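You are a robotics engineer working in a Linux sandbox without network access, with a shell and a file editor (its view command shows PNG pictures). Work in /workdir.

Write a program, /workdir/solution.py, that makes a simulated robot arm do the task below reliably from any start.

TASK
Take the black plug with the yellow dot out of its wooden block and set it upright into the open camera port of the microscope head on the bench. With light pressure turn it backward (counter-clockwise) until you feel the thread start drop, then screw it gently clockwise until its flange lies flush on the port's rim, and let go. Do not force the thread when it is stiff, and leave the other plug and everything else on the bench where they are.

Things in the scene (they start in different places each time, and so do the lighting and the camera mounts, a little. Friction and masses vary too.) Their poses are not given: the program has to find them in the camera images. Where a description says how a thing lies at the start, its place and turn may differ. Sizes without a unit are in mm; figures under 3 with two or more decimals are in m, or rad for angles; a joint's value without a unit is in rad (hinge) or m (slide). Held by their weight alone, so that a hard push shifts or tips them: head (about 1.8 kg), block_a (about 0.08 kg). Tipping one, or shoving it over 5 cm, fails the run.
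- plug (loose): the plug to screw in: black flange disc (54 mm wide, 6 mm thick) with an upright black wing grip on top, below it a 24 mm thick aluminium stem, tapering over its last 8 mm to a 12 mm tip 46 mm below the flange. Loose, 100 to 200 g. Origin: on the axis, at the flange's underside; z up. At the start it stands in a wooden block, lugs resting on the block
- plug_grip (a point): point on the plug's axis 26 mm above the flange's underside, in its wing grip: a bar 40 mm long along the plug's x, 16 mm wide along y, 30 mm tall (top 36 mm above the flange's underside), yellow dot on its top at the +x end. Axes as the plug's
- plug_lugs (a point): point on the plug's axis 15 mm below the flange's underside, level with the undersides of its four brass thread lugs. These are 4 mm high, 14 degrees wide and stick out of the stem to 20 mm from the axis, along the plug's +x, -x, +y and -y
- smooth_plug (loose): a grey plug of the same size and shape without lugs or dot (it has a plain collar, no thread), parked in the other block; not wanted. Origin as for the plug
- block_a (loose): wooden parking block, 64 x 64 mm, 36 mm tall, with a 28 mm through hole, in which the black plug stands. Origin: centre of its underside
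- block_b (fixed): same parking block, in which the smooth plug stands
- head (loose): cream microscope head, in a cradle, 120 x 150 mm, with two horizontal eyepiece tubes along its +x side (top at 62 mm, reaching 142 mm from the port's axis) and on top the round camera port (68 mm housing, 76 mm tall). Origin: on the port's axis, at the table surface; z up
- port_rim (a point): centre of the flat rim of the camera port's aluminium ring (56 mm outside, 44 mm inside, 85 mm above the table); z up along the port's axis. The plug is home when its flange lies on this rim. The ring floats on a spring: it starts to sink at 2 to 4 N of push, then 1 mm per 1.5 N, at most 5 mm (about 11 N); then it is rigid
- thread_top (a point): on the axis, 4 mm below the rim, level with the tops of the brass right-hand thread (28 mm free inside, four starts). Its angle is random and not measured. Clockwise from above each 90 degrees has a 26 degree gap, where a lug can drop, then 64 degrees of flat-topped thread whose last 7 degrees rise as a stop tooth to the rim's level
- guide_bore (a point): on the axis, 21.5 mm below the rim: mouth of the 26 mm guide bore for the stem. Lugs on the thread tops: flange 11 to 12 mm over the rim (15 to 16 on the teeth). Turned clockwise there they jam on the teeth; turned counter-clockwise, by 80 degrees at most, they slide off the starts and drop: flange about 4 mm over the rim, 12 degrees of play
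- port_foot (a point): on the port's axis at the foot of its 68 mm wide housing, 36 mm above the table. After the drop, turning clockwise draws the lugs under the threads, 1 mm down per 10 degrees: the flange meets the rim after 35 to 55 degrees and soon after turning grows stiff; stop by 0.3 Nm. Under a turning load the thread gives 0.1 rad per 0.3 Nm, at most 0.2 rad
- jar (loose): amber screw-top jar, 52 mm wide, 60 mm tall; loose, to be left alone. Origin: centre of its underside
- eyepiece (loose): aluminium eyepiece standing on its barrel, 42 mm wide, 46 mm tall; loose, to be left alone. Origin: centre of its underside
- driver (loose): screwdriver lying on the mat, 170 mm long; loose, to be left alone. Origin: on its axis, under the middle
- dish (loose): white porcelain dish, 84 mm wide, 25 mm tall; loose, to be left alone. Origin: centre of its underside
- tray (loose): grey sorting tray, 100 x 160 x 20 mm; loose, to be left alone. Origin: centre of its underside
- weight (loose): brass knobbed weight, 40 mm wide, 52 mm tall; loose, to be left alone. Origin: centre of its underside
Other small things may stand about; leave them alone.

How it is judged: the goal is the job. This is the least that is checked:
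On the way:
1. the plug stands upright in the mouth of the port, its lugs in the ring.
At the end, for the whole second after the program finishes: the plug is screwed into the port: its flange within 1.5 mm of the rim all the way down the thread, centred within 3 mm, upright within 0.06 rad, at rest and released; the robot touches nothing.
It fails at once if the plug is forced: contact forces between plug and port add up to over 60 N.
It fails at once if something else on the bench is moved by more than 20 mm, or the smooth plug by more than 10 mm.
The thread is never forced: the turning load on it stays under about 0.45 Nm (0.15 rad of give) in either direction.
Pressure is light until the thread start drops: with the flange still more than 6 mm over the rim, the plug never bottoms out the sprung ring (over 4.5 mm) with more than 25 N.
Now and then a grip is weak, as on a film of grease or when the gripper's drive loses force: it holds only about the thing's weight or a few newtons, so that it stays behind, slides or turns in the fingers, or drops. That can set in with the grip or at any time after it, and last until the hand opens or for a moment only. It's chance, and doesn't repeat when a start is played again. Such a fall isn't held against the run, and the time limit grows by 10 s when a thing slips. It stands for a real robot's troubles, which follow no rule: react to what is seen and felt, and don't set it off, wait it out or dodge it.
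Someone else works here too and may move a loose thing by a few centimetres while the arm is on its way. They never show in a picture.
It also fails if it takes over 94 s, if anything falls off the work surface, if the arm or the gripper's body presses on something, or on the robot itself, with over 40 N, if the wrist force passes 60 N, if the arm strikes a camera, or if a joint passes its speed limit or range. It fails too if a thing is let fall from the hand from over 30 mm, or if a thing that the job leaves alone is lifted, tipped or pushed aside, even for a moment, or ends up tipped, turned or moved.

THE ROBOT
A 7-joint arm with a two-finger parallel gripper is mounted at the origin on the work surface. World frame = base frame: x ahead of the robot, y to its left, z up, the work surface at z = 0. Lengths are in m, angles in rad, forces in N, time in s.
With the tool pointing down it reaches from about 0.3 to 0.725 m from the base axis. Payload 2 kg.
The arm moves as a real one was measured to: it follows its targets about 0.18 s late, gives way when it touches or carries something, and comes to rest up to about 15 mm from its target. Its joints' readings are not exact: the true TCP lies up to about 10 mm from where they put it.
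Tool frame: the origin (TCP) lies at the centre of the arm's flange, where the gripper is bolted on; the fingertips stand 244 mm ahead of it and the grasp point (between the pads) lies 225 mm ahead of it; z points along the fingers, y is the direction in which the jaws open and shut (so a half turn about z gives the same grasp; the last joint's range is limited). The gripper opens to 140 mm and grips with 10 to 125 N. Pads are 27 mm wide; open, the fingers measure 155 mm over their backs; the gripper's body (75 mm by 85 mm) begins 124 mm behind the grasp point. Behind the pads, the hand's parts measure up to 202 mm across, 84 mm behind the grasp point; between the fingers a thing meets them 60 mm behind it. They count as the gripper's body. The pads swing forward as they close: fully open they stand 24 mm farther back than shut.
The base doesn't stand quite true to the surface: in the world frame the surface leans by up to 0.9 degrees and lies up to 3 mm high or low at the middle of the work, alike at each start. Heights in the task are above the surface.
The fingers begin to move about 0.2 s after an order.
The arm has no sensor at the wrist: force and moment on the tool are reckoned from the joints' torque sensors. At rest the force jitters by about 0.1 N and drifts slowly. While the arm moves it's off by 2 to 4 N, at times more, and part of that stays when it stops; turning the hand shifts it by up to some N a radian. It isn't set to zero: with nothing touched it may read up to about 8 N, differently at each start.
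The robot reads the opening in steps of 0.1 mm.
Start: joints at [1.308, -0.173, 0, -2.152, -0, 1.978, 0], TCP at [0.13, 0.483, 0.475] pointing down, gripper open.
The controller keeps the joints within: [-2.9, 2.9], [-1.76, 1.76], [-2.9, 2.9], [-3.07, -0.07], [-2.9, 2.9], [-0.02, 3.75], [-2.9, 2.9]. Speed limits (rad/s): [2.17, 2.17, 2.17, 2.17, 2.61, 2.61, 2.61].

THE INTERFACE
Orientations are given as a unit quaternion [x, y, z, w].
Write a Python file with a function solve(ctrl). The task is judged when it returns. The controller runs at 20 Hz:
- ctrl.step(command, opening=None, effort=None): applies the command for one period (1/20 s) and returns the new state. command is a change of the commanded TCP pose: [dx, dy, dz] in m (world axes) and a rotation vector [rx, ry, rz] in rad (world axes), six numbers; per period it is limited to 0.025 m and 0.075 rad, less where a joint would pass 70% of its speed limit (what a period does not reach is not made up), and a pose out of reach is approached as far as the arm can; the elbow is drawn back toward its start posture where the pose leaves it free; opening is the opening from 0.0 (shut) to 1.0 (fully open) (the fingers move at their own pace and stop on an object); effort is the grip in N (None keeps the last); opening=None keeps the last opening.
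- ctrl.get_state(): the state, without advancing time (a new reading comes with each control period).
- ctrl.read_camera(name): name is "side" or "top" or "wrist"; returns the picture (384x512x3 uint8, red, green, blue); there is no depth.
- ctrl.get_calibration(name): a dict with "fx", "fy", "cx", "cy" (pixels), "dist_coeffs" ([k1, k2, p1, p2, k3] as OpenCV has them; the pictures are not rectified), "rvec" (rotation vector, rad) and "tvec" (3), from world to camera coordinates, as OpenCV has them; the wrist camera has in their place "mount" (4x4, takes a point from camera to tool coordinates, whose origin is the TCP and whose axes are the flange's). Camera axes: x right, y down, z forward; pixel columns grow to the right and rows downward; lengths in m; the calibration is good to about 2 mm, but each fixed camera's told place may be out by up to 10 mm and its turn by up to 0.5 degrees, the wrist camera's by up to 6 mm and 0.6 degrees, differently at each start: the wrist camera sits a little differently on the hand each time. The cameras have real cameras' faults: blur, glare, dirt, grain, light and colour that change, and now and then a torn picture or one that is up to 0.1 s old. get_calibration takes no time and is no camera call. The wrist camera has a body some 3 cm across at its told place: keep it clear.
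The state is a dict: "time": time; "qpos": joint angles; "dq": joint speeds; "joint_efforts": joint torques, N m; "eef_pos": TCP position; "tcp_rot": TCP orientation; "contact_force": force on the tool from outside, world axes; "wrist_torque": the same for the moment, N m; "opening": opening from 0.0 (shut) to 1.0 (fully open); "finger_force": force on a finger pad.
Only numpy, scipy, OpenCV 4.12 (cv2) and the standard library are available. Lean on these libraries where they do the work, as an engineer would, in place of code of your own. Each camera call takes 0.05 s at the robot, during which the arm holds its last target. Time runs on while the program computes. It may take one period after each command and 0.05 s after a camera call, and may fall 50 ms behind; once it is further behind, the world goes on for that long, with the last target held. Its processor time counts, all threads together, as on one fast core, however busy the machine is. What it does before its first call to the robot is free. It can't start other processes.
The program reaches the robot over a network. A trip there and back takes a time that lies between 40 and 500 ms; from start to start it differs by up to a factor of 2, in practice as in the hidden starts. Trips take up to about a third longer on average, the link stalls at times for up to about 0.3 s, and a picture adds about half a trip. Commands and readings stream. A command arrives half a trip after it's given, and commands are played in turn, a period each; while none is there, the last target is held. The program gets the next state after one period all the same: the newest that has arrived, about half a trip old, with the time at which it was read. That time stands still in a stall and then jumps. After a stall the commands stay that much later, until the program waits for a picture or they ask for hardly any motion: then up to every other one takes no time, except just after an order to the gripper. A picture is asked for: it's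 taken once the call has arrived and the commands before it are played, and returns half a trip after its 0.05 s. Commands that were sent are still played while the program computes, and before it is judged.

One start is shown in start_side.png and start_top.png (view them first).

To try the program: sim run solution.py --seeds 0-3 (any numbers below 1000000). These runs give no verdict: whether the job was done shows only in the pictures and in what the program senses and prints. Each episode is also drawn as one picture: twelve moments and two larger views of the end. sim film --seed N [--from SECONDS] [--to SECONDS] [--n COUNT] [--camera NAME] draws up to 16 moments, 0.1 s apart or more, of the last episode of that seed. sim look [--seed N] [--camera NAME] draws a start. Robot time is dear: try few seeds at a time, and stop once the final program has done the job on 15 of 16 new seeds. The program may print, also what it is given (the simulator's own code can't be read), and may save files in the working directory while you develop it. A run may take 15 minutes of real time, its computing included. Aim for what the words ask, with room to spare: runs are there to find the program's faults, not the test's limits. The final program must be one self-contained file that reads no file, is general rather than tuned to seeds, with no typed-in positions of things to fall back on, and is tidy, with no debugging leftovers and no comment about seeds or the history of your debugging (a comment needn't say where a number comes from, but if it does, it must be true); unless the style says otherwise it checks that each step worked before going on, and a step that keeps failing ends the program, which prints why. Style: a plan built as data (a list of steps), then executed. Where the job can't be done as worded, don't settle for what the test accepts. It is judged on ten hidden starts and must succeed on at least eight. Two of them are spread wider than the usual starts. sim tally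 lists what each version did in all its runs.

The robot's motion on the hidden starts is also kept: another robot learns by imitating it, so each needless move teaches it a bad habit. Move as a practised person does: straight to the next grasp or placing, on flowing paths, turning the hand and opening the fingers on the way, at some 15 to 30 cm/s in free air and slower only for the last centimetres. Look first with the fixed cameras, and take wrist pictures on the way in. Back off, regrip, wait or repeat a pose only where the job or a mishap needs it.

View /workdir/start_side.png

View /workdir/start_top.png

```bash
cd /workdir; ls -la; sim --help; sim run --help; sim look --help; sim film --help; nproc; python3 -V; python3 -c "import scipy,numpy;print(scipy.__version__,numpy.__version__)"; pip list 2>/dev/null
```

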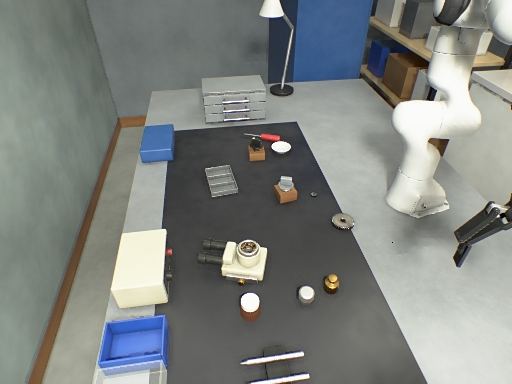

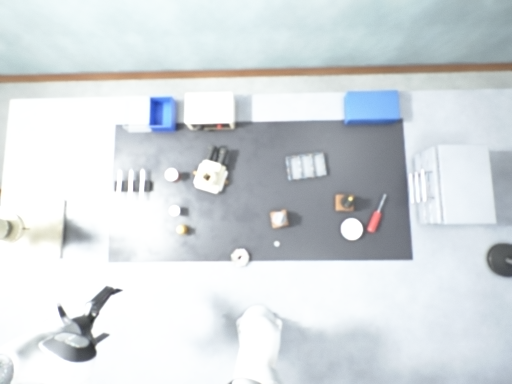

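```text
total 408
drwxr-xr-x  3 agent agent   4096 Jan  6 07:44 .
drwxr-xr-x 23 root  root    4096 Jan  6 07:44 ..
drwxr-xr-x  2 agent agent   4096 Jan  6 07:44 pics
-rw-r--r--  1 agent agent 236559 Jan  1  1970 start_side.png
-rw-r--r--  1 agent agent 164618 Jan  1  1970 start_top.png
usage: sim [-h] {run,look,film,tally} ...

positional arguments:
  {run,look,film,tally}

options:
  -h, --help            show this help message and exit
usage: sim run [-h] [--seeds SEEDS] [--film] program

positional arguments:
  program

options:
  -h, --help     show this help message and exit
  --seeds SEEDS
  --film
usage: sim look [-h] [--seed SEED] [--camera CAMERA]

options:
  -h, --help       show this help message and exit
  --seed SEED
  --camera CAMERA
usage: sim film [-h] [--seed SEED] [--from START] [--to STOP] [--n N]
                [--camera CAMERA]

options:
  -h, --help       show this help message and exit
  --seed SEED
  --from START
  --to STOP
  --n N
  --camera CAMERA
4
Python 3.13.15
1.16.1 2.3.5
```

```bash
cd /workdir; sim look --seed 1; sim look --seed 1 --camera wrist; ls pics; sim tally
mkdir -p data
cat > probe0.py <<'E'
import numpy as np, cv2, pickle, time, os
def solve(ctrl):
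    s=ctrl.get_state(); print(s)
    cal={n:ctrl.get_calibration(n) for n in ("side","top","wrist")}
    print(cal)
    ims={}
    for n in cal:
        ims[n]=ctrl.read_camera(n); print(n, ctrl.get_state()["time"])
    print(os.getcwd(), [a for a in dir(ctrl) if not a.startswith('_')])
    k=int(abs(cal['top']['tvec'][0])*1e7)%100000
    pickle.dump((s,cal,ims),open(f"data/start_{k}.pkl","wb")); print(k)
E
sim run probe0.py --seeds 0
```

```text
picture: /workdir/pics/look_1.png
picture: /workdir/pics/look_2.png
look_1.png
look_2.png
no runs yet
seed 0: ran (1.63 s)
  peaks (forces smoothed over 0.04 s; joint_speed as a share of its limit): {'wrist_N': 0.05, 'joint_speed': 0.0}
  printed:
    {'time': 0.0, 'qpos': array([ 1.30798507e+00, -1.74116736e-01,  2.62609487e-06, -2.15065618e+00,
           -2.10840823e-07,  1.97807447e+00,  2.22509230e-05]), 'dq': array([-0.00176726, -0.00065648, -0.00130715,  0.00050637,  0.00123742,
            0.00319362,  0.00016858]), 'joint_efforts': array([ 8.99465434e-01, -2.70584097e+01,  6.85769262e-01,  2.45859725e+01,
            1.10013598e+00,  2.11158027e+00, -2.12388902e-02]), 'eef_pos': array([0.1299122 , 0.4828891 , 0.47591977]), 'tcp_rot': array([ 7.93666955e-01,  6.08352016e-01,  6.09336786e-04, -4.66674348e-04]), 'contact_force': array([ 2.15674221,  2.40985927, -3.92581168]), 'wrist_torque': array([ 0.31273255, -0.54604868, -0.16427175]), 'finger_force': 0.0, 'opening': 1.0}
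    {'side': {'fx': 345.69066666666663, 'fy': 345.25333333333333, 'cx': 259.22266666666667, 'cy': 191.72933333333333, 'dist_coeffs': array([-0.0562 ,  0.06441,  0.0006 ,  0.00081, -0.02084]), 'rvec': array([ 0.19336375,  2.76307076, -1.30192242]), 'tvec': array([0.53156659, 0.0303664 , 1.23284545])}, 'top': {'fx': 278.592, 'fy': 278.592, 'cx': 259.23333333333335, 'cy': 194.87066666666666, 'dist_coeffs': array([0., 0., 0., 0., 0.]), 'rvec': array([ 2.1456082 , -2.16644809,  0.15300894]), 'tvec': array([-0.02574591,  0.5416749 ,  1.14615386])}, 'wrist': {'fx': 310.856, 'fy': 310.81600000000003, 'cx': 251.748, 'cy': 195.22, 'dist_coeffs': array([-0.04981,  0.05189, -0.00034,  0.00079, -0.01515]), 'mount': array([[ 1.20086925e-03,  9.79084706e-01,  2.03449492e-01,
            -6.75277932e-02],
           [-9.99999229e-01,  1.23993192e-03, -6.45371523e-05,
             2.21701806e-02],
           [-3.15450858e-04, -2.03449258e-01,  9.79085441e-01,
             2.05894549e-02],
           [ 0.00000000e+00,  0.00000000e+00,  0.00000000e+00,
             1.00000000e+00]])}}
    side 0.0917
    top 0.2083
    wrist 0.3167
    /workdir ['Unreachable', 'get_calibration', 'get_state', 'read_camera', 'step']
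    57459
1 run
```

View /workdir/pics/look_1.png

View /workdir/pics/look_2.png

```bash
cd /workdir; ls pics data; sim tally
```

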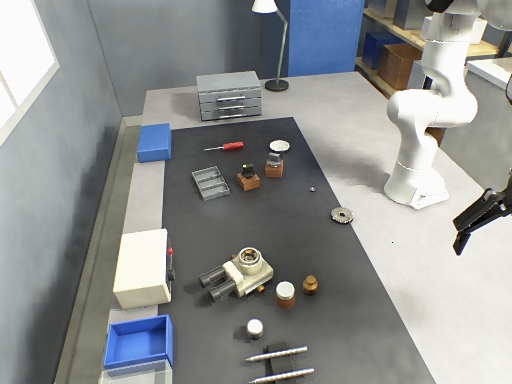

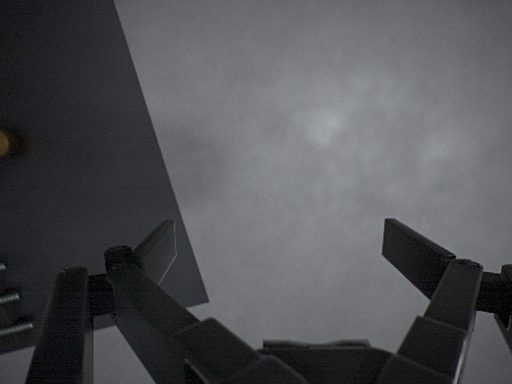

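```text
data:
start_57459.pkl

pics:
look_1.png
look_2.png
version 1, probe0.py: 1 runs, on seeds 0; peak wrist force 0 N, highest fall 0 mm, largest shift of a thing to be left alone 0 mm
The program as it stands hasn't run.
```

```bash
cd /workdir; mkdir -p looks; time for s in $(seq 0 23); do for c in top side; do p=$(sim look --seed $s --camera $c | awk '{print $2}'); mv $p looks/${c}_$s.png; done; done
cat > mont.py <<'E'
import cv2,numpy as np
def mont(ims,cols):
    h,w=ims[0].shape[:2]
    ims=list(ims)+[np.zeros_like(ims[0])]*(-len(ims)%cols)
    return np.vstack([np.hstack(ims[i:i+cols]) for i in range(0,len(ims),cols)])
E
python3 -c "
from mont import *
cv2.imwrite('m_top.png',mont([cv2.resize(cv2.imread(f'looks/top_{s}.png')[90:290,100:420],None,fx=1.5,fy=1.5,interpolation=cv2.INTER_CUBIC) for s in range(24)],4))
cv2.imwrite('m_side.png',mont([cv2.resize(cv2.imread(f'looks/side_{s}.png')[100:350,130:390],None,fx=1.3,fy=1.3,interpolation=cv2.INTER_CUBIC) for s in range(24)],6))
"
```

```text

real	1m23.373s
user	0m1.397s
sys	0m0.409s
```

View /workdir/m_top.png

View /workdir/m_side.png

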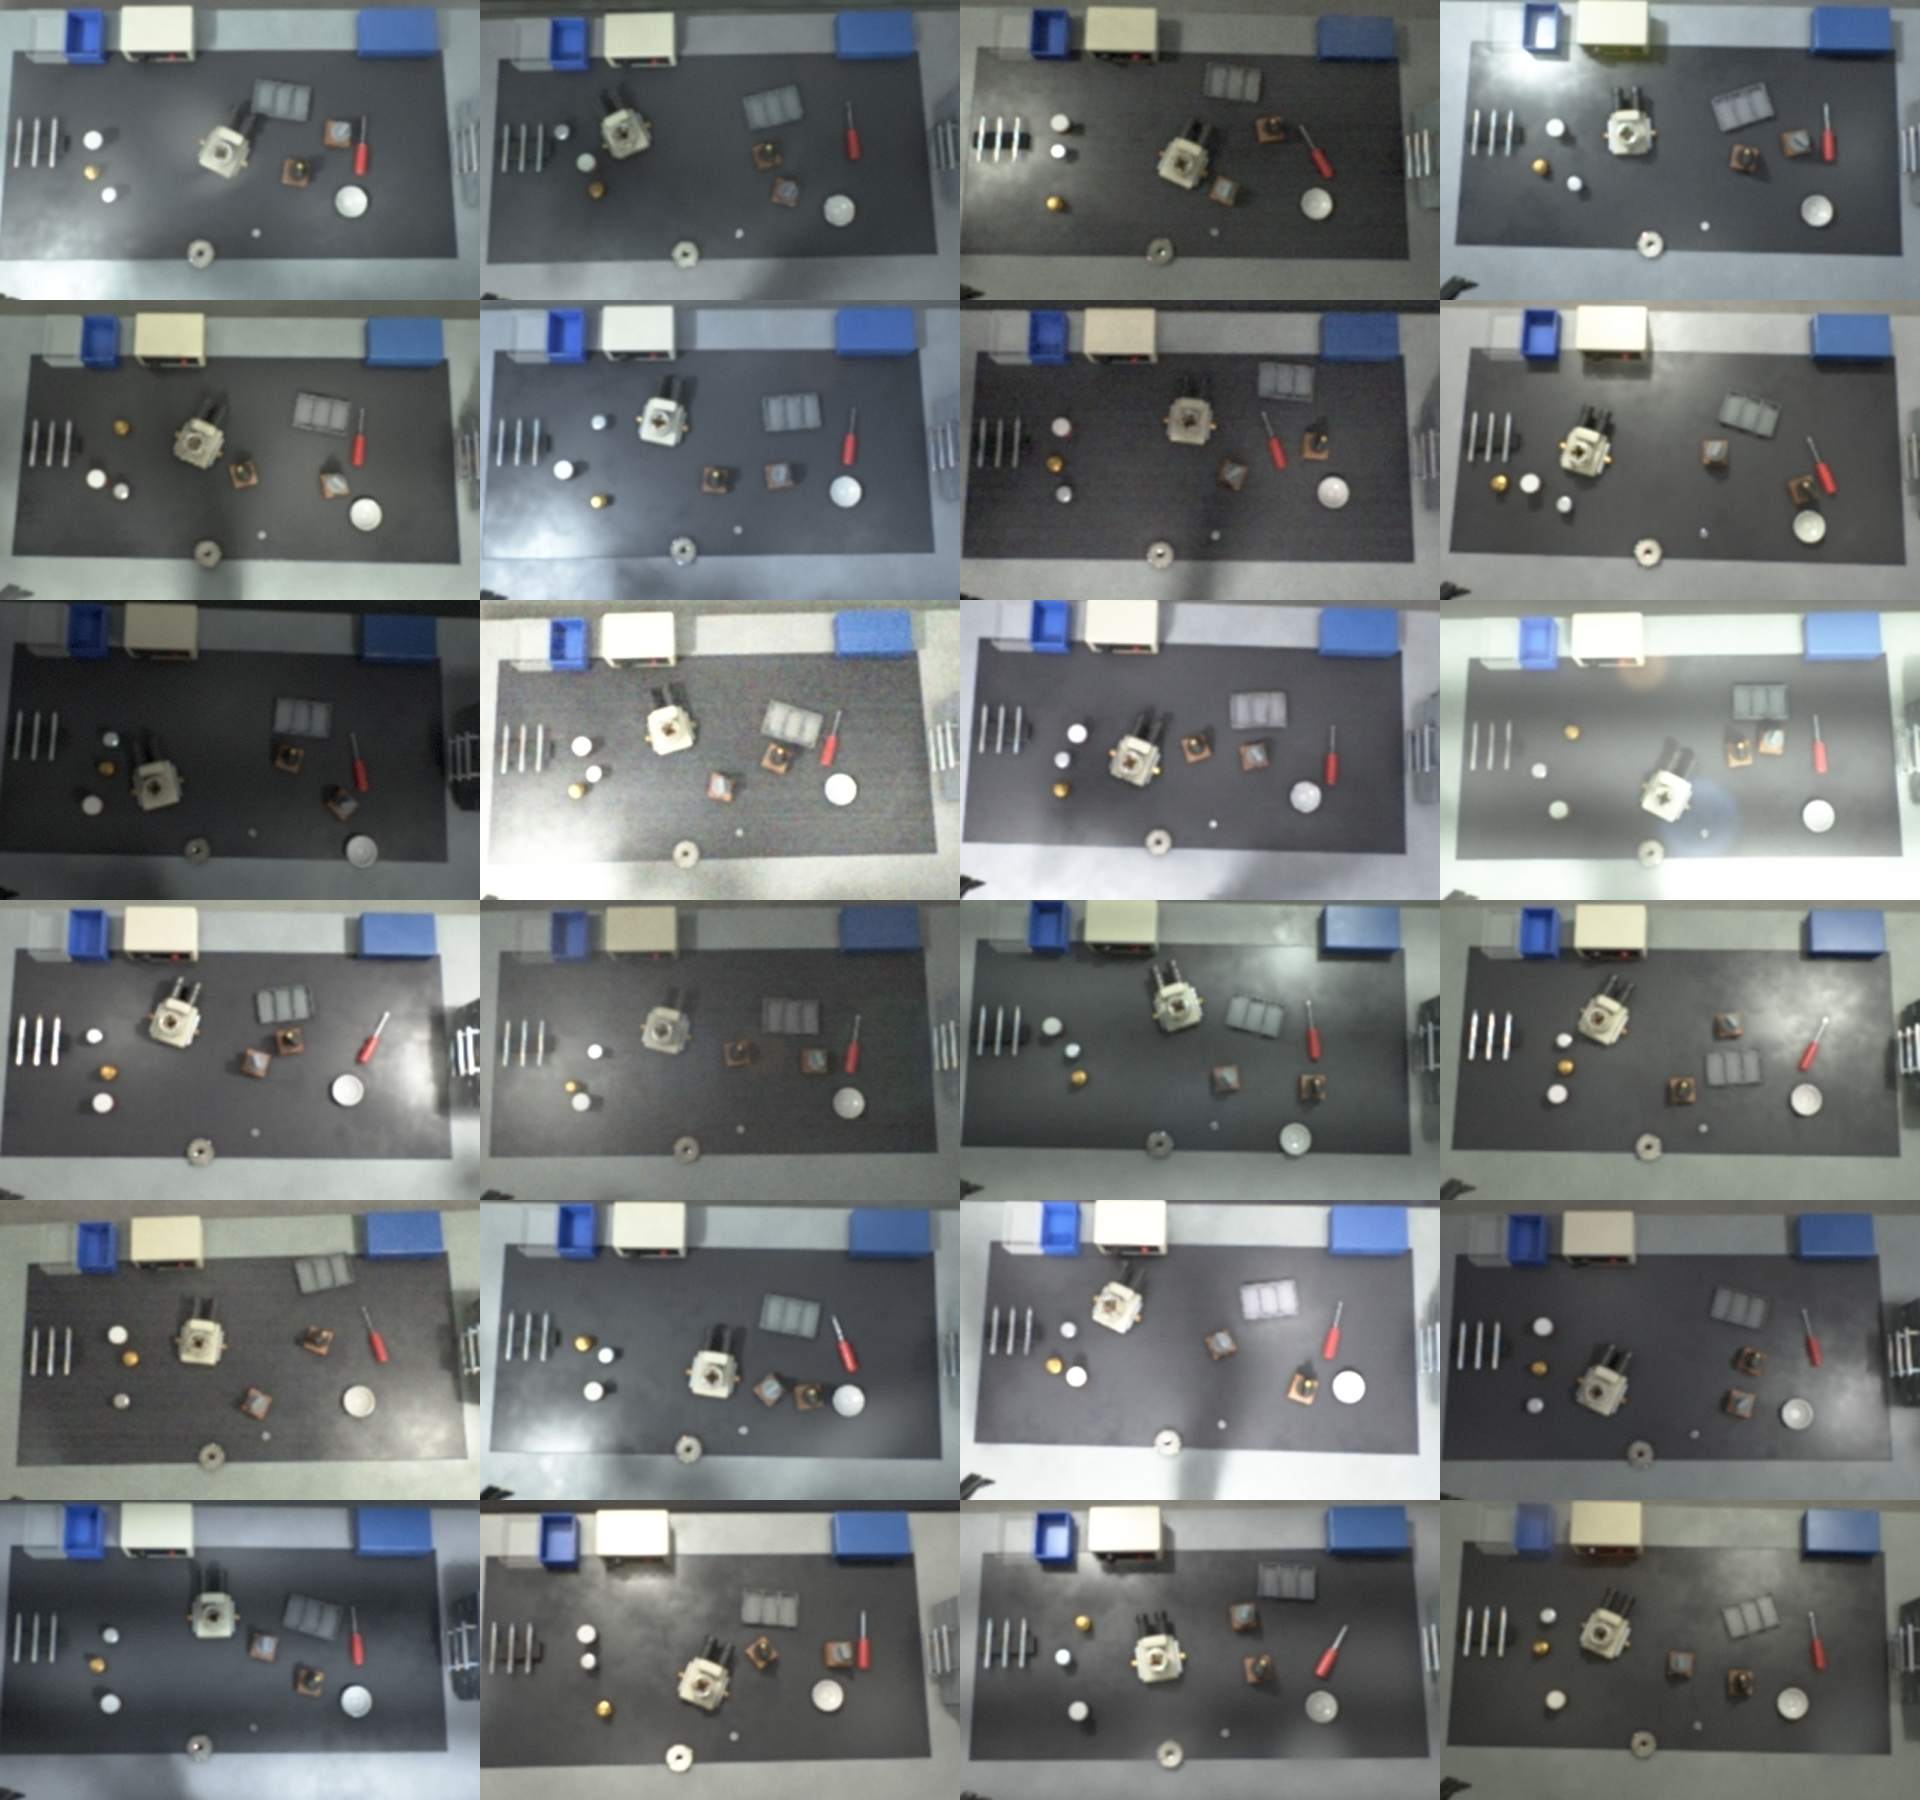

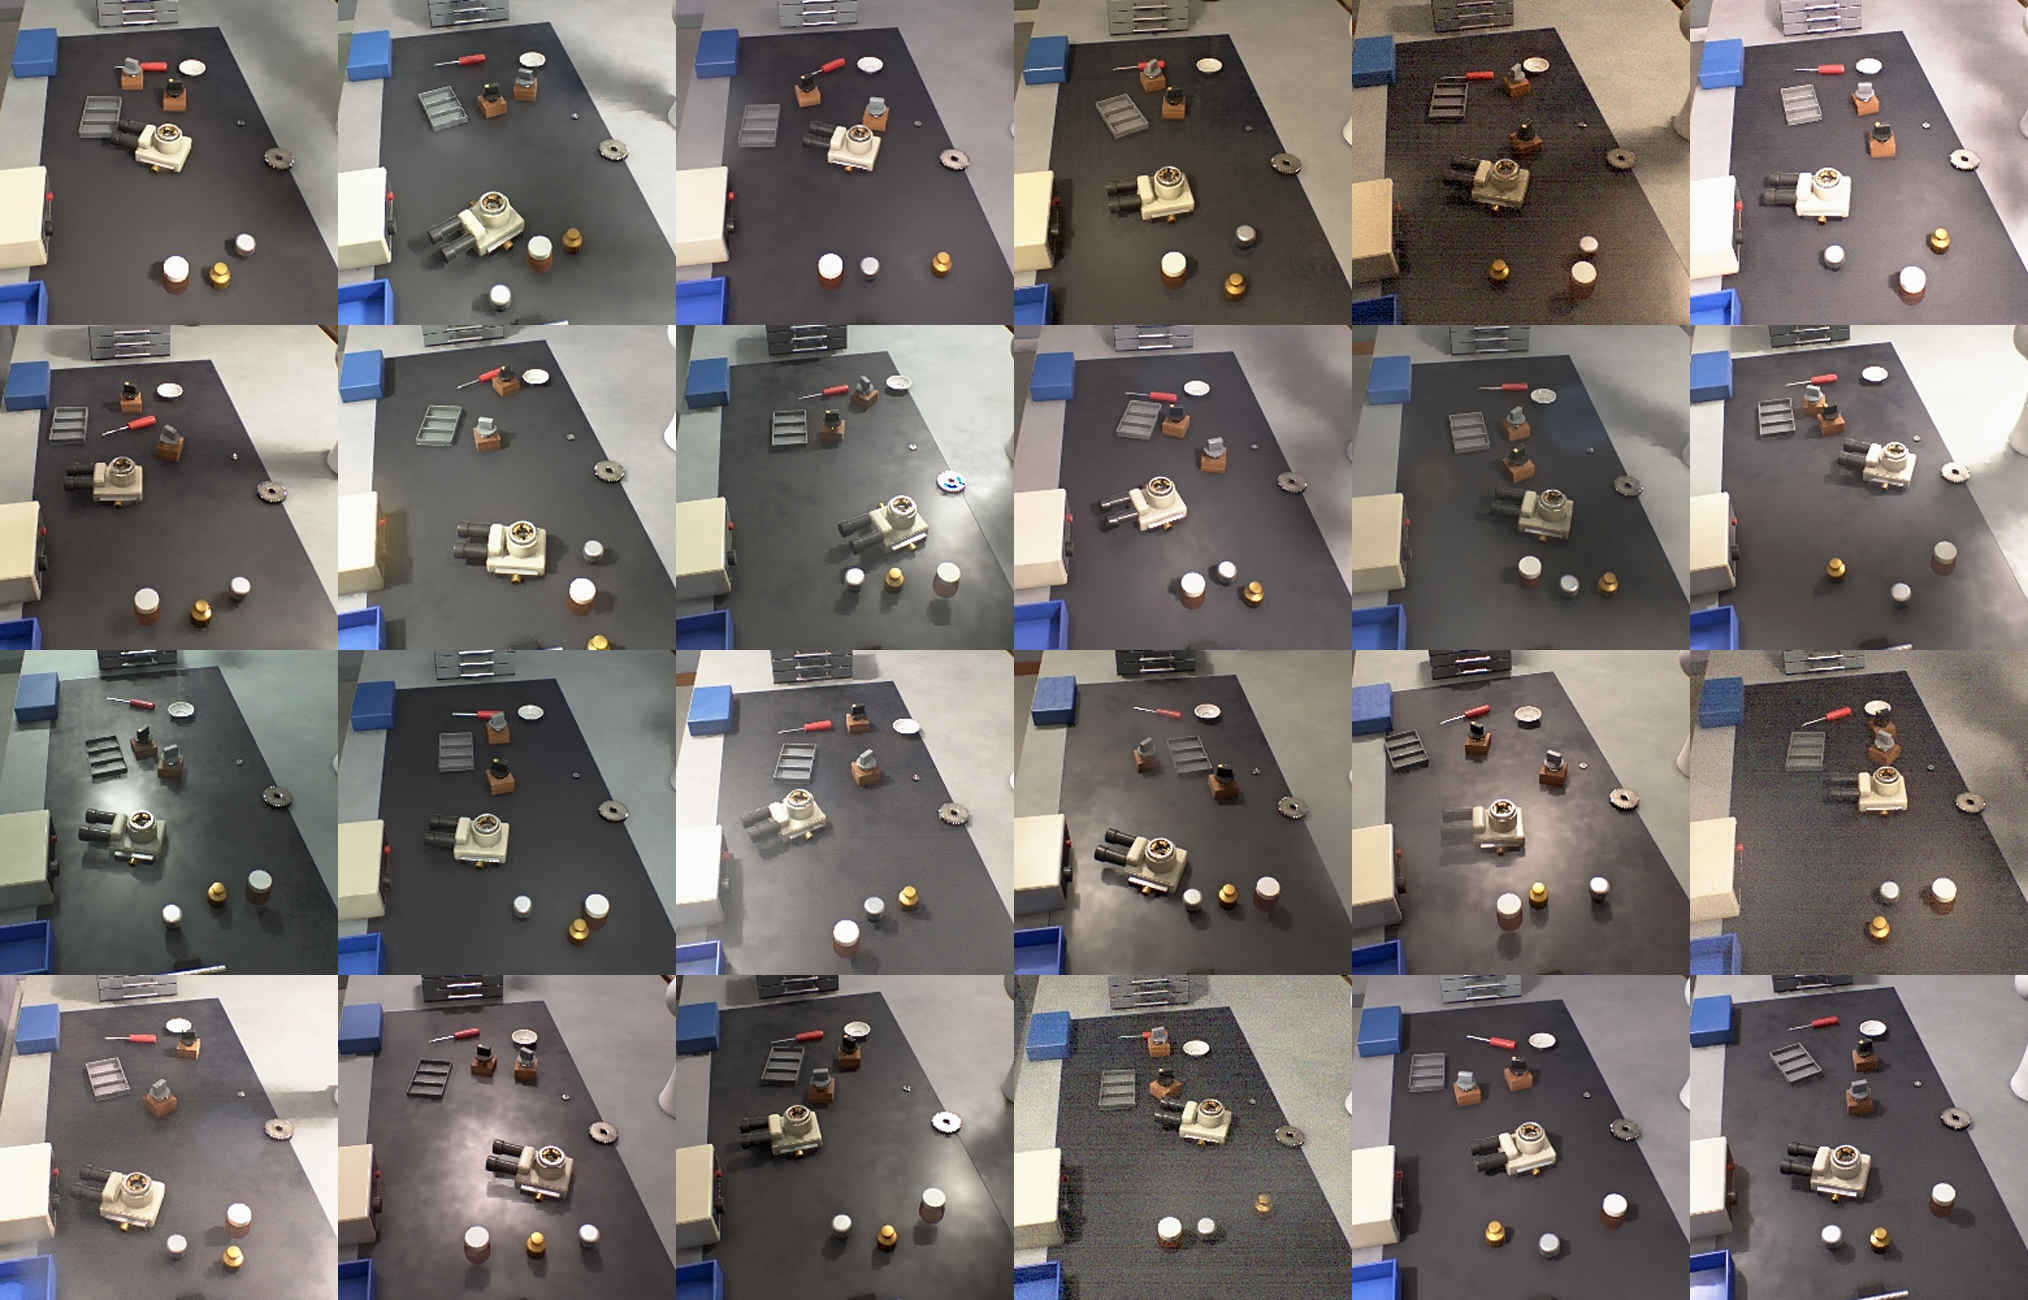

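```bash
cd /workdir; cat > calib_looks.py <<'E'
# approximate calibrations for `sim look` pictures: register the table plane to the one start whose calibration is known
import cv2,numpy as np,pickle,sys,glob
s,cal,ims=pickle.load(open('data/start_57459.pkl','rb'))
def K(c): return np.array([[c['fx'],0,c['cx']],[0,c['fy'],c['cy']],[0,0,1]])
def prep(im):
    g=np.log(cv2.cvtColor(im,cv2.COLOR_RGB2GRAY).astype(np.float32)+20)
    return cv2.GaussianBlur(g,(0,0),2)-cv2.GaussianBlur(g,(0,0),9)
out={}
N=len(glob.glob('looks/top_*.png'))
for sd in range(N):
    d={};I={}
    for n in('top','side'):
        im=cv2.imread(f'looks/{n}_{sd}.png')[...,::-1].copy(); c=cal[n]; I[n]=im
        P=np.array([[x,y,0] for x in np.linspace(.22,.85,6) for y in np.linspace(-.55,.5,8)])
        uv=cv2.projectPoints(P,c['rvec'],c['tvec'],K(c),c['dist_coeffs'])[0][:,0]
        a,b=prep(ims[n]),prep(im)
        (dx,dy),_=cv2.phaseCorrelate(a,b,cv2.createHanningWindow((512,384),cv2.CV_32F))
        best=None
        for ini in ((dx,dy),(0,0)):
            H=np.array([[1,0,ini[0]],[0,1,ini[1]],[0,0,1]],np.float32)
            try:
                cc,H=cv2.findTransformECC(a,b,H,cv2.MOTION_HOMOGRAPHY,(3,80,1e-5),None,5)
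                if best is None or cc>best[0]: best=(cc,H)
            except cv2.error: pass
        uv2=cv2.perspectiveTransform(uv[None],best[1].astype(float))[0]
        ok,r,t=cv2.solvePnP(P,uv2,K(c),c['dist_coeffs'],c['rvec'].copy(),c['tvec'].copy(),True)
        d[n]=dict(c,rvec=r.ravel(),tvec=t.ravel()); print(sd,n,round(best[0],2),end=' | ')
    out[sd]=(d,I)
pickle.dump(out,open('data/looks.pkl','wb'))
E
for s in $(seq 24 59); do for c in top side; do p=$(sim look --seed $s --camera $c | awk '{print $2}'); mv $p looks/${c}_$s.png; done; done
python3 calib_looks.py
cat > coarse.py <<'E'
import cv2,numpy as np
from scipy import ndimage
def K(c): return np.array([[c['fx'],0,c['cx']],[0,c['fy'],c['cy']],[0,0,1]])
CELL=0.004
GX=np.arange(0.24,0.80,CELL); GY=np.arange(-0.52,0.48,CELL)
def ortho(im,c,z):
    X,Y=np.meshgrid(GX,GY,indexing='ij')
    P=np.stack([X,Y,np.full_like(X,z)],-1).reshape(-1,3)
    uv=cv2.projectPoints(P,c['rvec'],c['tvec'],K(c),c['dist_coeffs'])[0].reshape(*X.shape,2).astype(np.float32)
    return cv2.remap(im,uv,None,cv2.INTER_LINEAR,borderMode=cv2.BORDER_REPLICATE)
if __name__=='__main__':
    import pickle; from mont import mont
    L=pickle.load(open('data/looks.pkl','rb'))
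    o=[]
    for sd in [0,4,8,9,11,17,21,30]:
        cal,I=L[sd]
        for n in('top','side'):
            o.append(cv2.resize(ortho(I[n],cal[n],0.036)[...,::-1],None,fx=2,fy=2))
    cv2.imwrite('m.png',mont(o,4))
E
python3 coarse.py
```

View /workdir/m.png

```text
0 top 1.0 | 0 side 1.0 | 1 top 0.6 | 1 side 0.53 | 2 top 0.6 | 2 side 0.53 | 3 top 0.55 | 3 side 0.54 | 4 top 0.59 | 4 side 0.47 | 5 top 0.57 | 5 side 0.52 | 6 top 0.56 | 6 side 0.5 | 7 top 0.48 | 7 side 0.43 | 8 top 0.5 | 8 side 0.42 | 9 top 0.61 | 9 side 0.57 | 10 top 0.61 | 10 side 0.53 | 11 top 0.45 | 11 side 0.41 | 12 top 0.53 | 12 side 0.29 | 13 top 0.56 | 13 side 0.48 | 14 top 0.42 | 14 side 0.43 | 15 top 0.53 | 15 side 0.37 | 16 top 0.53 | 16 side 0.42 | 17 top 0.62 | 17 side 0.58 | 18 top 0.6 | 18 side 0.48 | 19 top 0.51 | 19 side 0.36 | 20 top 0.56 | 20 side 0.4 | 21 top 0.6 | 21 side 0.5 | 22 top 0.54 | 22 side 0.52 | 23 top 0.52 | 23 side 0.43 | 24 top 0.58 | 24 side 0.51 | 25 top 0.59 | 25 side 0.45 | 26 top 0.52 | 26 side 0.45 | 27 top 0.38 | 27 side 0.34 | 28 top 0.46 | 28 side 0.34 | 29 top 0.63 | 29 side 0.6 | 30 top 0.47 | 30 side 0.31 | 31 top 0.56 | 31 side 0.42 | 32 top 0.63 | 32 side 0.61 | 33 top 0.61 | 33 side 0.53 | 34 top 0.48 | 34 side 0.41 | 35 top 0.5 | 35 side 0.43 | 36 top 0.45 | 36 side 0.4 | 37 top 0.64 | 37 side 0.56 | 38 top 0.51 | 38 side 0.43 | 39 top 0.53 | 39 side 0.41 | 40 top 0.62 | 40 side 0.49 | 41 top 0.48 | 41 side 0.48 | 42 top 0.54 | 42 side 0.39 | 43 top 0.52 | 43 side 0.42 | 44 top 0.66 | 44 side 0.59 | 45 top 0.51 | 45 side 0.38 | 46 top 0.65 | 46 side 0.54 | 47 top 0.53 | 47 side 0.44 | 48 top 0.52 | 48 side 0.49 | 49 top 0.54 | 49 side 0.47 | 50 top 0.56 | 50 side 0.45 | 51 top 0.58 | 51 side 0.45 | 52 top 0.47 | 52 side 0.31 | 53 top 0.46 | 53 side 0.36 | 54 top 0.57 | 54 side 0.49 | 55 top 0.59 | 55 side 0.5 | 56 top 0.51 | 56 side 0.44 | 57 top 0.64 | 57 side 0.53 | 58 top 0.61 | 58 side 0.51 | 59 top 0.52 | 59 side 0.43 |
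```

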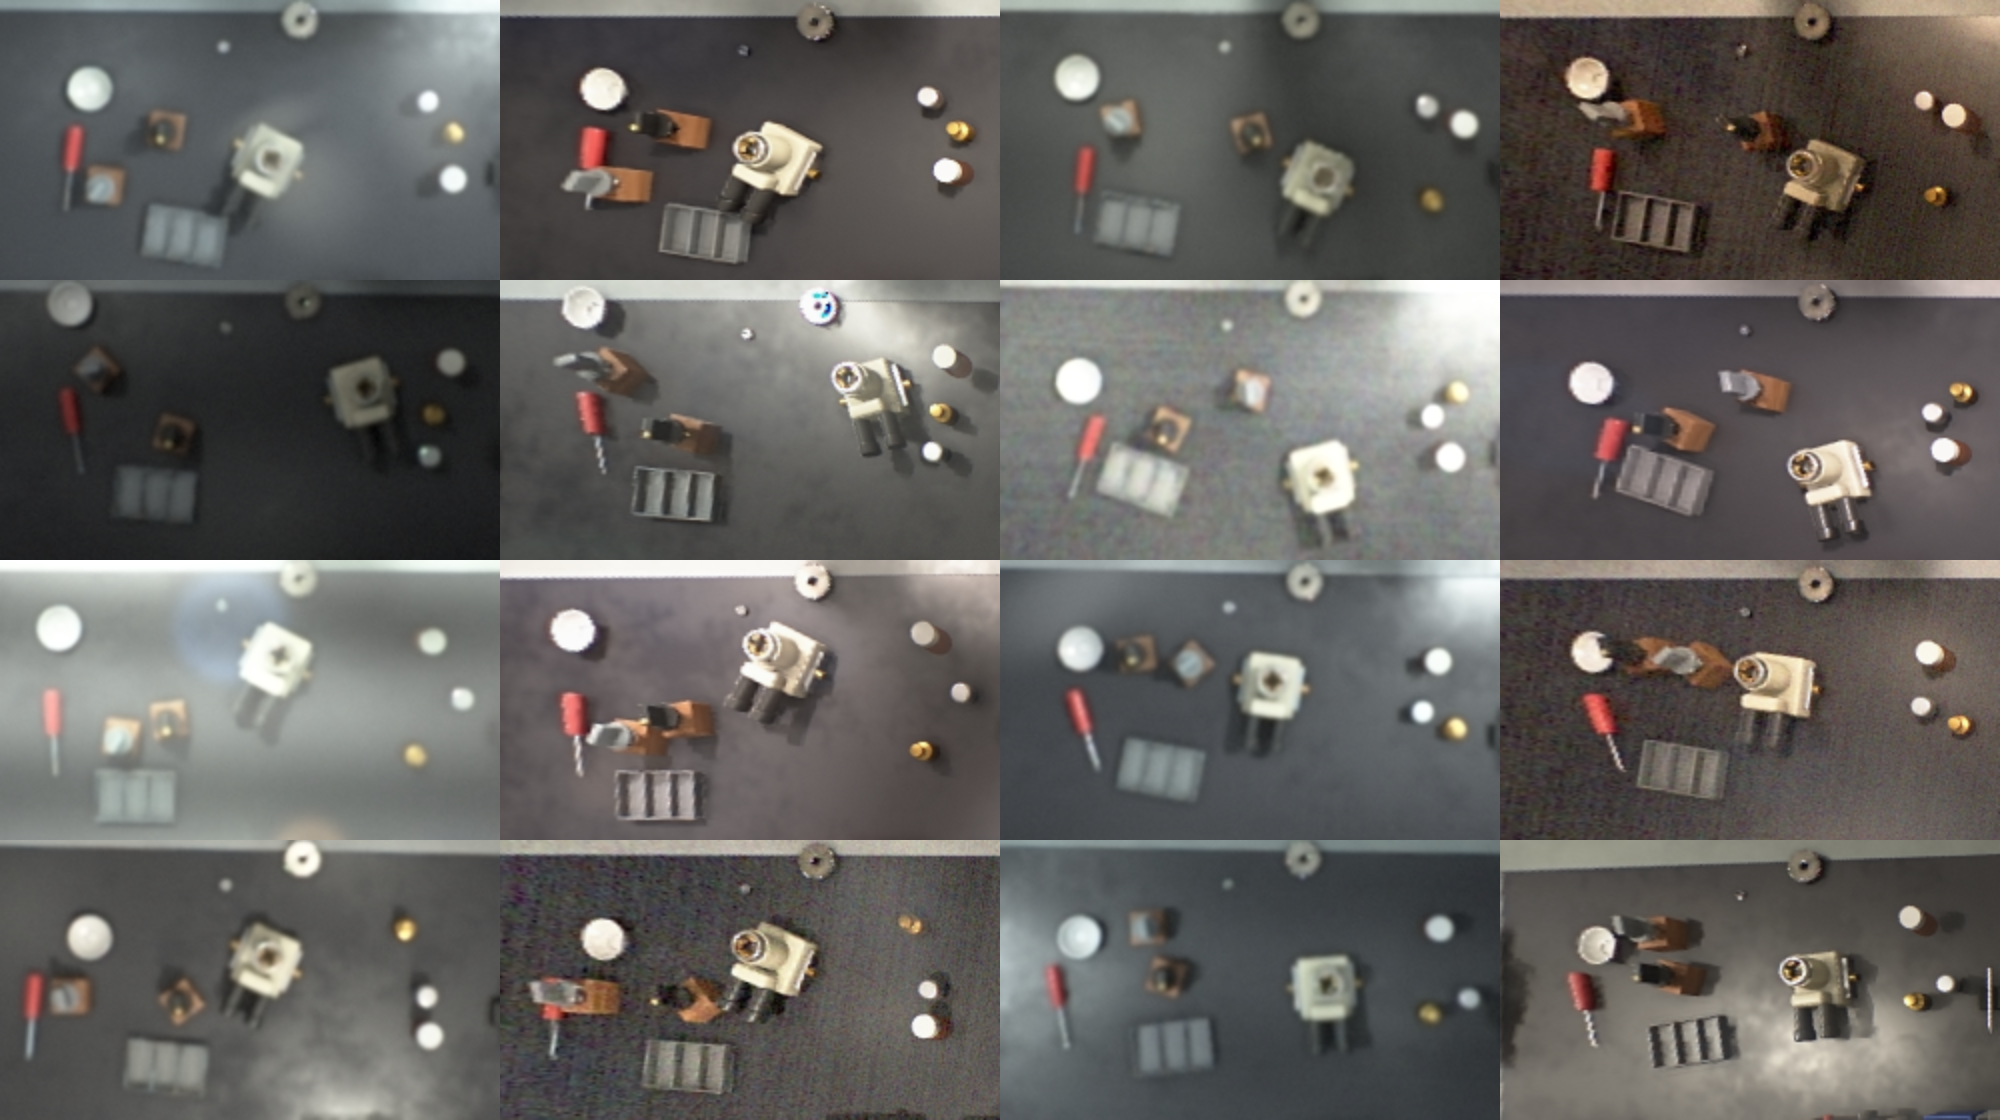

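```bash
cd /workdir; cat > coarse.py <<'E'
import cv2,numpy as np
from scipy import ndimage
def K(c): return np.array([[c['fx'],0,c['cx']],[0,c['fy'],c['cy']],[0,0,1]])
CELL=0.004
GX=np.arange(0.24,0.80,CELL); GY=np.arange(-0.52,0.48,CELL)
def ortho(im,c,z):
    R=cv2.Rodrigues(c['rvec'])[0]
    M=np.column_stack([R[:,1]*CELL,R[:,0]*CELL,R@[GX[0],GY[0],z]+c['tvec']])
    mx,my=cv2.initUndistortRectifyMap(K(c),c['dist_coeffs'],np.linalg.inv(M),np.eye(3),(len(GY),len(GX)),cv2.CV_32FC1)
    return cv2.remap(im,mx,my,cv2.INTER_LINEAR,borderMode=cv2.BORDER_REPLICATE)
def ring(a,r0,r1):
    n=int(r1/CELL)+1; r=np.hypot(*np.mgrid[-n:n+1,-n:n+1])*CELL
    k=((r>=r0)&(r<=r1)).astype(np.float32)
    return cv2.filter2D(a,-1,k/k.sum(),borderType=cv2.BORDER_REPLICATE)
def chan(im,c,z):
    v=ortho(im,c,z); bg=cv2.medianBlur(v,61).astype(np.float32); v=cv2.GaussianBlur(v.astype(np.float32),(0,0),.8)
    d=np.log(v+25)-np.log(bg+25)
    r,g,b=d[...,0],d[...,1],d[...,2]
    wood=np.clip(np.minimum(np.minimum(r-b,2.5*(r-g)),4*(g-b)+.1),0,None)
    return d.mean(-1),wood
def peaks(s,n,sep):
    s=s.copy(); out=[]
    for _ in range(n):
        i,j=np.unravel_index(s.argmax(),s.shape); out.append((i,j,s[i,j]))
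        cv2.circle(s,(int(j),int(i)),int(sep/CELL),-1,-1)
    return out
def survey(I,cal):
    lt,wt=chan(I['top'],cal['top'],.04); ls,ws=chan(I['side'],cal['side'],.02)
    top=np.clip(ring(wt,.024,.038)-ring(wt,.048,.06)-.5*ring(wt,0,.014),0,None)
    sc=np.sqrt(top*ring(ws,0,.035))
    lp,_=chan(I['side'],cal['side'],.07)
    shade=ring(lt,0,.02)+ring(lp,0,.016)
    B=peaks(sc,3,.06)
    lh,_=chan(I['top'],cal['top'],.07); lh=np.clip(lh,0,None)
    ls2,_=chan(I['side'],cal['side'],.045); ls2=np.clip(ls2,0,None)
    body=np.clip(ring(lh,.03,.055)-ring(lh,.09,.11),0,None)
    hole=np.clip(ring(lh,.028,.045)-ring(lh,0,.016),0,None)
    sh=np.cbrt(body*hole*ring(ls2,0,.05))
    H=peaks(sh,2,.1)
    return [(i,j,s,shade[i,j]) for i,j,s in B],H
if __name__=='__main__':
    import pickle,time; from mont import mont
    L=pickle.load(open('data/looks.pkl','rb'))
    o=[]
    for sd in L:
        cal,I=L[sd]; t=time.time()
        B,H=survey(I,cal)
        v=ortho(I['top'],cal['top'],.05)[...,::-1].copy()
        b=min(B[:2],key=lambda b:b[3])
        for q in B[:2]: cv2.circle(v,(int(q[1]),int(q[0])),13,(0,255,255) if q is b else (255,0,0))
        cv2.circle(v,(int(H[0][1]),int(H[0][0])),6,(0,0,255)); cv2.putText(v,str(sd),(3,14),0,.5,(0,255,0)); o.append(v)
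        print(sd,' '.join('%.3f/%.2f'%q[2:] for q in B),'| %.2f %.2f'%(H[0][2],H[1][2]),'plug %.3f %.3f head %.3f %.3f'%(GX[b[0]],GY[b[1]],GX[H[0][0]],GY[H[0][1]]),'%.2f'%(time.time()-t))
    cv2.imwrite('m.png',mont(o,7))
E
python3 coarse.py
```

View /workdir/m.png

```text
0 nan/-0.23 nan/-0.25 nan/-0.29 | 0.44 0.26 plug 0.292 -0.356 head 0.552 0.020 0.04
1 nan/0.00 nan/-0.10 nan/-0.35 | 0.49 0.26 plug 0.268 -0.276 head 0.624 0.256 0.04
2 nan/0.00 nan/0.02 nan/-0.09 | 0.59 0.26 plug 0.240 -0.520 head 0.528 0.032 0.04
3 nan/-0.31 nan/-0.44 nan/-0.52 | 0.50 0.27 plug 0.284 -0.448 head 0.592 0.164 0.04
4 nan/0.00 nan/0.05 0.248/-0.11 | 0.43 0.34 plug 0.244 -0.308 head 0.588 0.116 0.04
5 nan/0.03 nan/0.13 nan/0.22 | 0.50 0.23 plug 0.252 -0.128 head 0.636 0.152 0.04
6 nan/0.01 nan/-0.11 nan/-0.04 | 0.53 0.27 plug 0.368 -0.096 head 0.644 0.000 0.04
7 nan/-0.54 nan/-0.27 nan/-0.26 | 0.45 0.25 plug 0.288 -0.336 head 0.552 0.276 0.04
8 nan/0.23 nan/0.02 nan/-0.02 | 0.37 0.19 plug 0.400 -0.104 head 0.456 0.200 0.04
9 nan/0.03 nan/-0.02 nan/-0.00 | 0.46 0.20 plug 0.284 -0.120 head 0.624 0.124 0.04
10 nan/-0.18 nan/-0.15 nan/-0.02 | 0.46 0.26 plug 0.300 -0.216 head 0.508 0.164 0.04
11 nan/0.01 nan/-0.00 nan/0.11 | 0.29 0.15 plug 0.240 -0.152 head 0.428 0.032 0.04
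12 nan/0.01 nan/0.28 nan/-0.20 | 0.34 0.20 plug 0.480 0.228 head 0.636 0.160 0.04
13 nan/-0.31 nan/-0.30 nan/-0.06 | 0.40 0.23 plug 0.288 0.272 head 0.612 0.152 0.04
14 nan/-0.01 nan/0.01 nan/0.50 | 0.39 0.20 plug 0.240 -0.456 head 0.664 0.032 0.04
15 nan/0.01 nan/-0.57 nan/-0.14 | 0.35 0.24 plug 0.300 -0.468 head 0.636 0.224 0.04
16 nan/0.02 nan/-0.23 nan/0.54 | 0.36 0.27 plug 0.296 -0.148 head 0.596 0.100 0.04
17 nan/0.06 nan/-0.04 nan/-0.12 | 0.57 0.24 plug 0.288 -0.308 head 0.480 0.024 0.04
18 nan/-0.51 nan/-0.13 nan/-0.31 | 0.41 0.17 plug 0.300 -0.444 head 0.668 0.244 0.04
19 nan/-0.08 nan/-0.05 nan/-0.46 | 0.39 0.20 plug 0.272 -0.164 head 0.448 0.200 0.04
20 nan/-0.10 nan/0.15 nan/-0.04 | 0.46 0.27 plug 0.356 -0.160 head 0.648 0.044 0.04
21 nan/-0.50 nan/-0.04 0.241/-0.17 | 0.51 0.26 plug 0.360 -0.496 head 0.472 0.016 0.04
22 nan/0.01 nan/-0.14 nan/-0.08 | 0.51 0.21 plug 0.268 -0.468 head 0.540 0.112 0.04
23 nan/0.88 nan/-0.34 0.217/-0.47 | 0.45 0.27 plug 0.656 0.288 head 0.596 0.208 0.04
24 nan/-0.07 nan/-0.06 nan/-0.22 | 0.54 0.29 plug 0.276 -0.484 head 0.508 0.204 0.04
25 nan/-0.25 nan/-0.27 nan/-0.68 | 0.43 0.26 plug 0.284 -0.244 head 0.644 0.132 0.04
26 nan/-0.04 nan/-0.11 nan/-0.43 | 0.44 0.21 plug 0.256 -0.444 head 0.568 0.180 0.04
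27 nan/-0.24 nan/0.01 0.238/-0.29 | 0.48 0.29 plug 0.588 -0.032 head 0.496 0.108 0.04
28 nan/-0.01 nan/0.05 nan/-0.24 | 0.34 0.27 plug 0.268 -0.080 head 0.580 0.284 0.04
29 nan/0.00 nan/-0.18 nan/-0.51 | 0.42 0.24 plug 0.292 -0.308 head 0.568 0.236 0.04
30 nan/0.02 nan/-0.14 nan/-0.14 | 0.38 0.22 plug 0.300 -0.040 head 0.520 0.124 0.04
31 nan/0.00 nan/0.01 nan/0.03 | 0.48 0.20 plug 0.240 -0.392 head 0.584 0.128 0.04
32 nan/-0.01 nan/0.00 nan/0.00 | 0.50 0.27 plug 0.240 -0.520 head 0.620 0.196 0.04
33 nan/0.03 nan/-0.22 nan/0.06 | 0.48 0.21 plug 0.364 0.396 head 0.644 0.164 0.04
34 nan/-0.46 nan/-0.08 nan/-0.03 | 0.41 0.31 plug 0.300 -0.296 head 0.492 0.116 0.04
35 nan/-0.06 nan/0.02 nan/-0.36 | 0.54 0.25 plug 0.240 -0.520 head 0.656 0.012 0.04
36 nan/-0.10 nan/-0.27 nan/-0.21 | 0.48 0.25 plug 0.300 0.356 head 0.448 0.004 0.04
37 nan/-0.05 nan/-0.01 nan/0.40 | 0.41 0.29 plug 0.284 -0.520 head 0.516 0.240 0.04
38 nan/-0.07 nan/-0.37 nan/-0.22 | 0.46 0.26 plug 0.304 -0.472 head 0.468 0.176 0.04
39 nan/-0.22 nan/-0.06 nan/0.09 | 0.26 0.20 plug 0.296 -0.100 head 0.516 0.048 0.04
40 nan/-0.19 nan/-0.05 nan/-0.11 | 0.50 0.25 plug 0.284 -0.304 head 0.572 0.256 0.04
41 nan/-0.06 nan/-0.15 nan/-0.10 | 0.44 0.28 plug 0.292 0.416 head 0.516 0.208 0.04
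42 nan/0.68 nan/-0.32 0.240/-0.18 | 0.46 0.25 plug 0.792 -0.388 head 0.608 0.032 0.05
43 nan/0.04 nan/-0.03 nan/0.02 | 0.57 0.26 plug 0.284 -0.188 head 0.640 0.156 0.04
44 nan/-0.56 nan/-0.10 nan/0.01 | 0.50 0.25 plug 0.304 -0.360 head 0.492 0.080 0.04
45 nan/-0.18 nan/-0.40 nan/-0.42 | 0.56 0.24 plug 0.292 -0.344 head 0.668 0.020 0.04
46 nan/0.24 nan/-0.01 nan/-0.33 | 0.48 0.25 plug 0.248 -0.460 head 0.636 0.068 0.04
47 nan/-0.03 nan/-0.27 nan/-0.33 | 0.48 0.25 plug 0.288 0.192 head 0.684 0.044 0.04
48 nan/-0.11 0.260/0.08 0.220/1.04 | 0.58 0.26 plug 0.316 -0.160 head 0.468 0.084 0.04
49 nan/0.01 nan/0.00 nan/0.00 | 0.58 0.30 plug 0.260 -0.380 head 0.504 0.120 0.04
50 nan/0.22 0.104/-0.16 0.100/0.34 | 0.40 0.22 plug 0.424 -0.148 head 0.560 0.252 0.04
51 nan/-0.12 nan/-0.08 nan/-0.64 | 0.59 0.33 plug 0.280 -0.100 head 0.656 0.020 0.04
52 0.243/-1.40 0.173/0.18 0.080/-0.34 | 0.35 0.30 plug 0.464 -0.056 head 0.512 0.188 0.04
53 nan/-0.05 nan/-0.68 nan/-0.20 | 0.49 0.23 plug 0.308 -0.456 head 0.432 0.184 0.04
54 nan/-0.03 nan/-0.05 nan/-0.12 | 0.54 0.24 plug 0.292 -0.112 head 0.584 0.028 0.04
55 0.224/-0.08 0.187/0.71 0.064/1.05 | 0.55 0.25 plug 0.632 -0.144 head 0.648 0.208 0.04
56 nan/-0.11 nan/-0.08 nan/-0.33 | 0.34 0.20 plug 0.276 -0.248 head 0.648 0.116 0.04
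57 nan/0.10 nan/-0.41 nan/-0.17 | 0.54 0.25 plug 0.296 -0.400 head 0.604 0.064 0.04
58 nan/0.35 nan/-0.06 0.156/0.06 | 0.45 0.23 plug 0.760 0.084 head 0.612 0.072 0.04
59 nan/-0.06 nan/-0.20 nan/-0.79 | 0.42 0.25 plug 0.296 0.432 head 0.472 0.152 0.04
/workdir/coarse.py:30: RuntimeWarning: invalid value encountered in sqrt
  sc=np.sqrt(top*ring(ws,0,.035))
```

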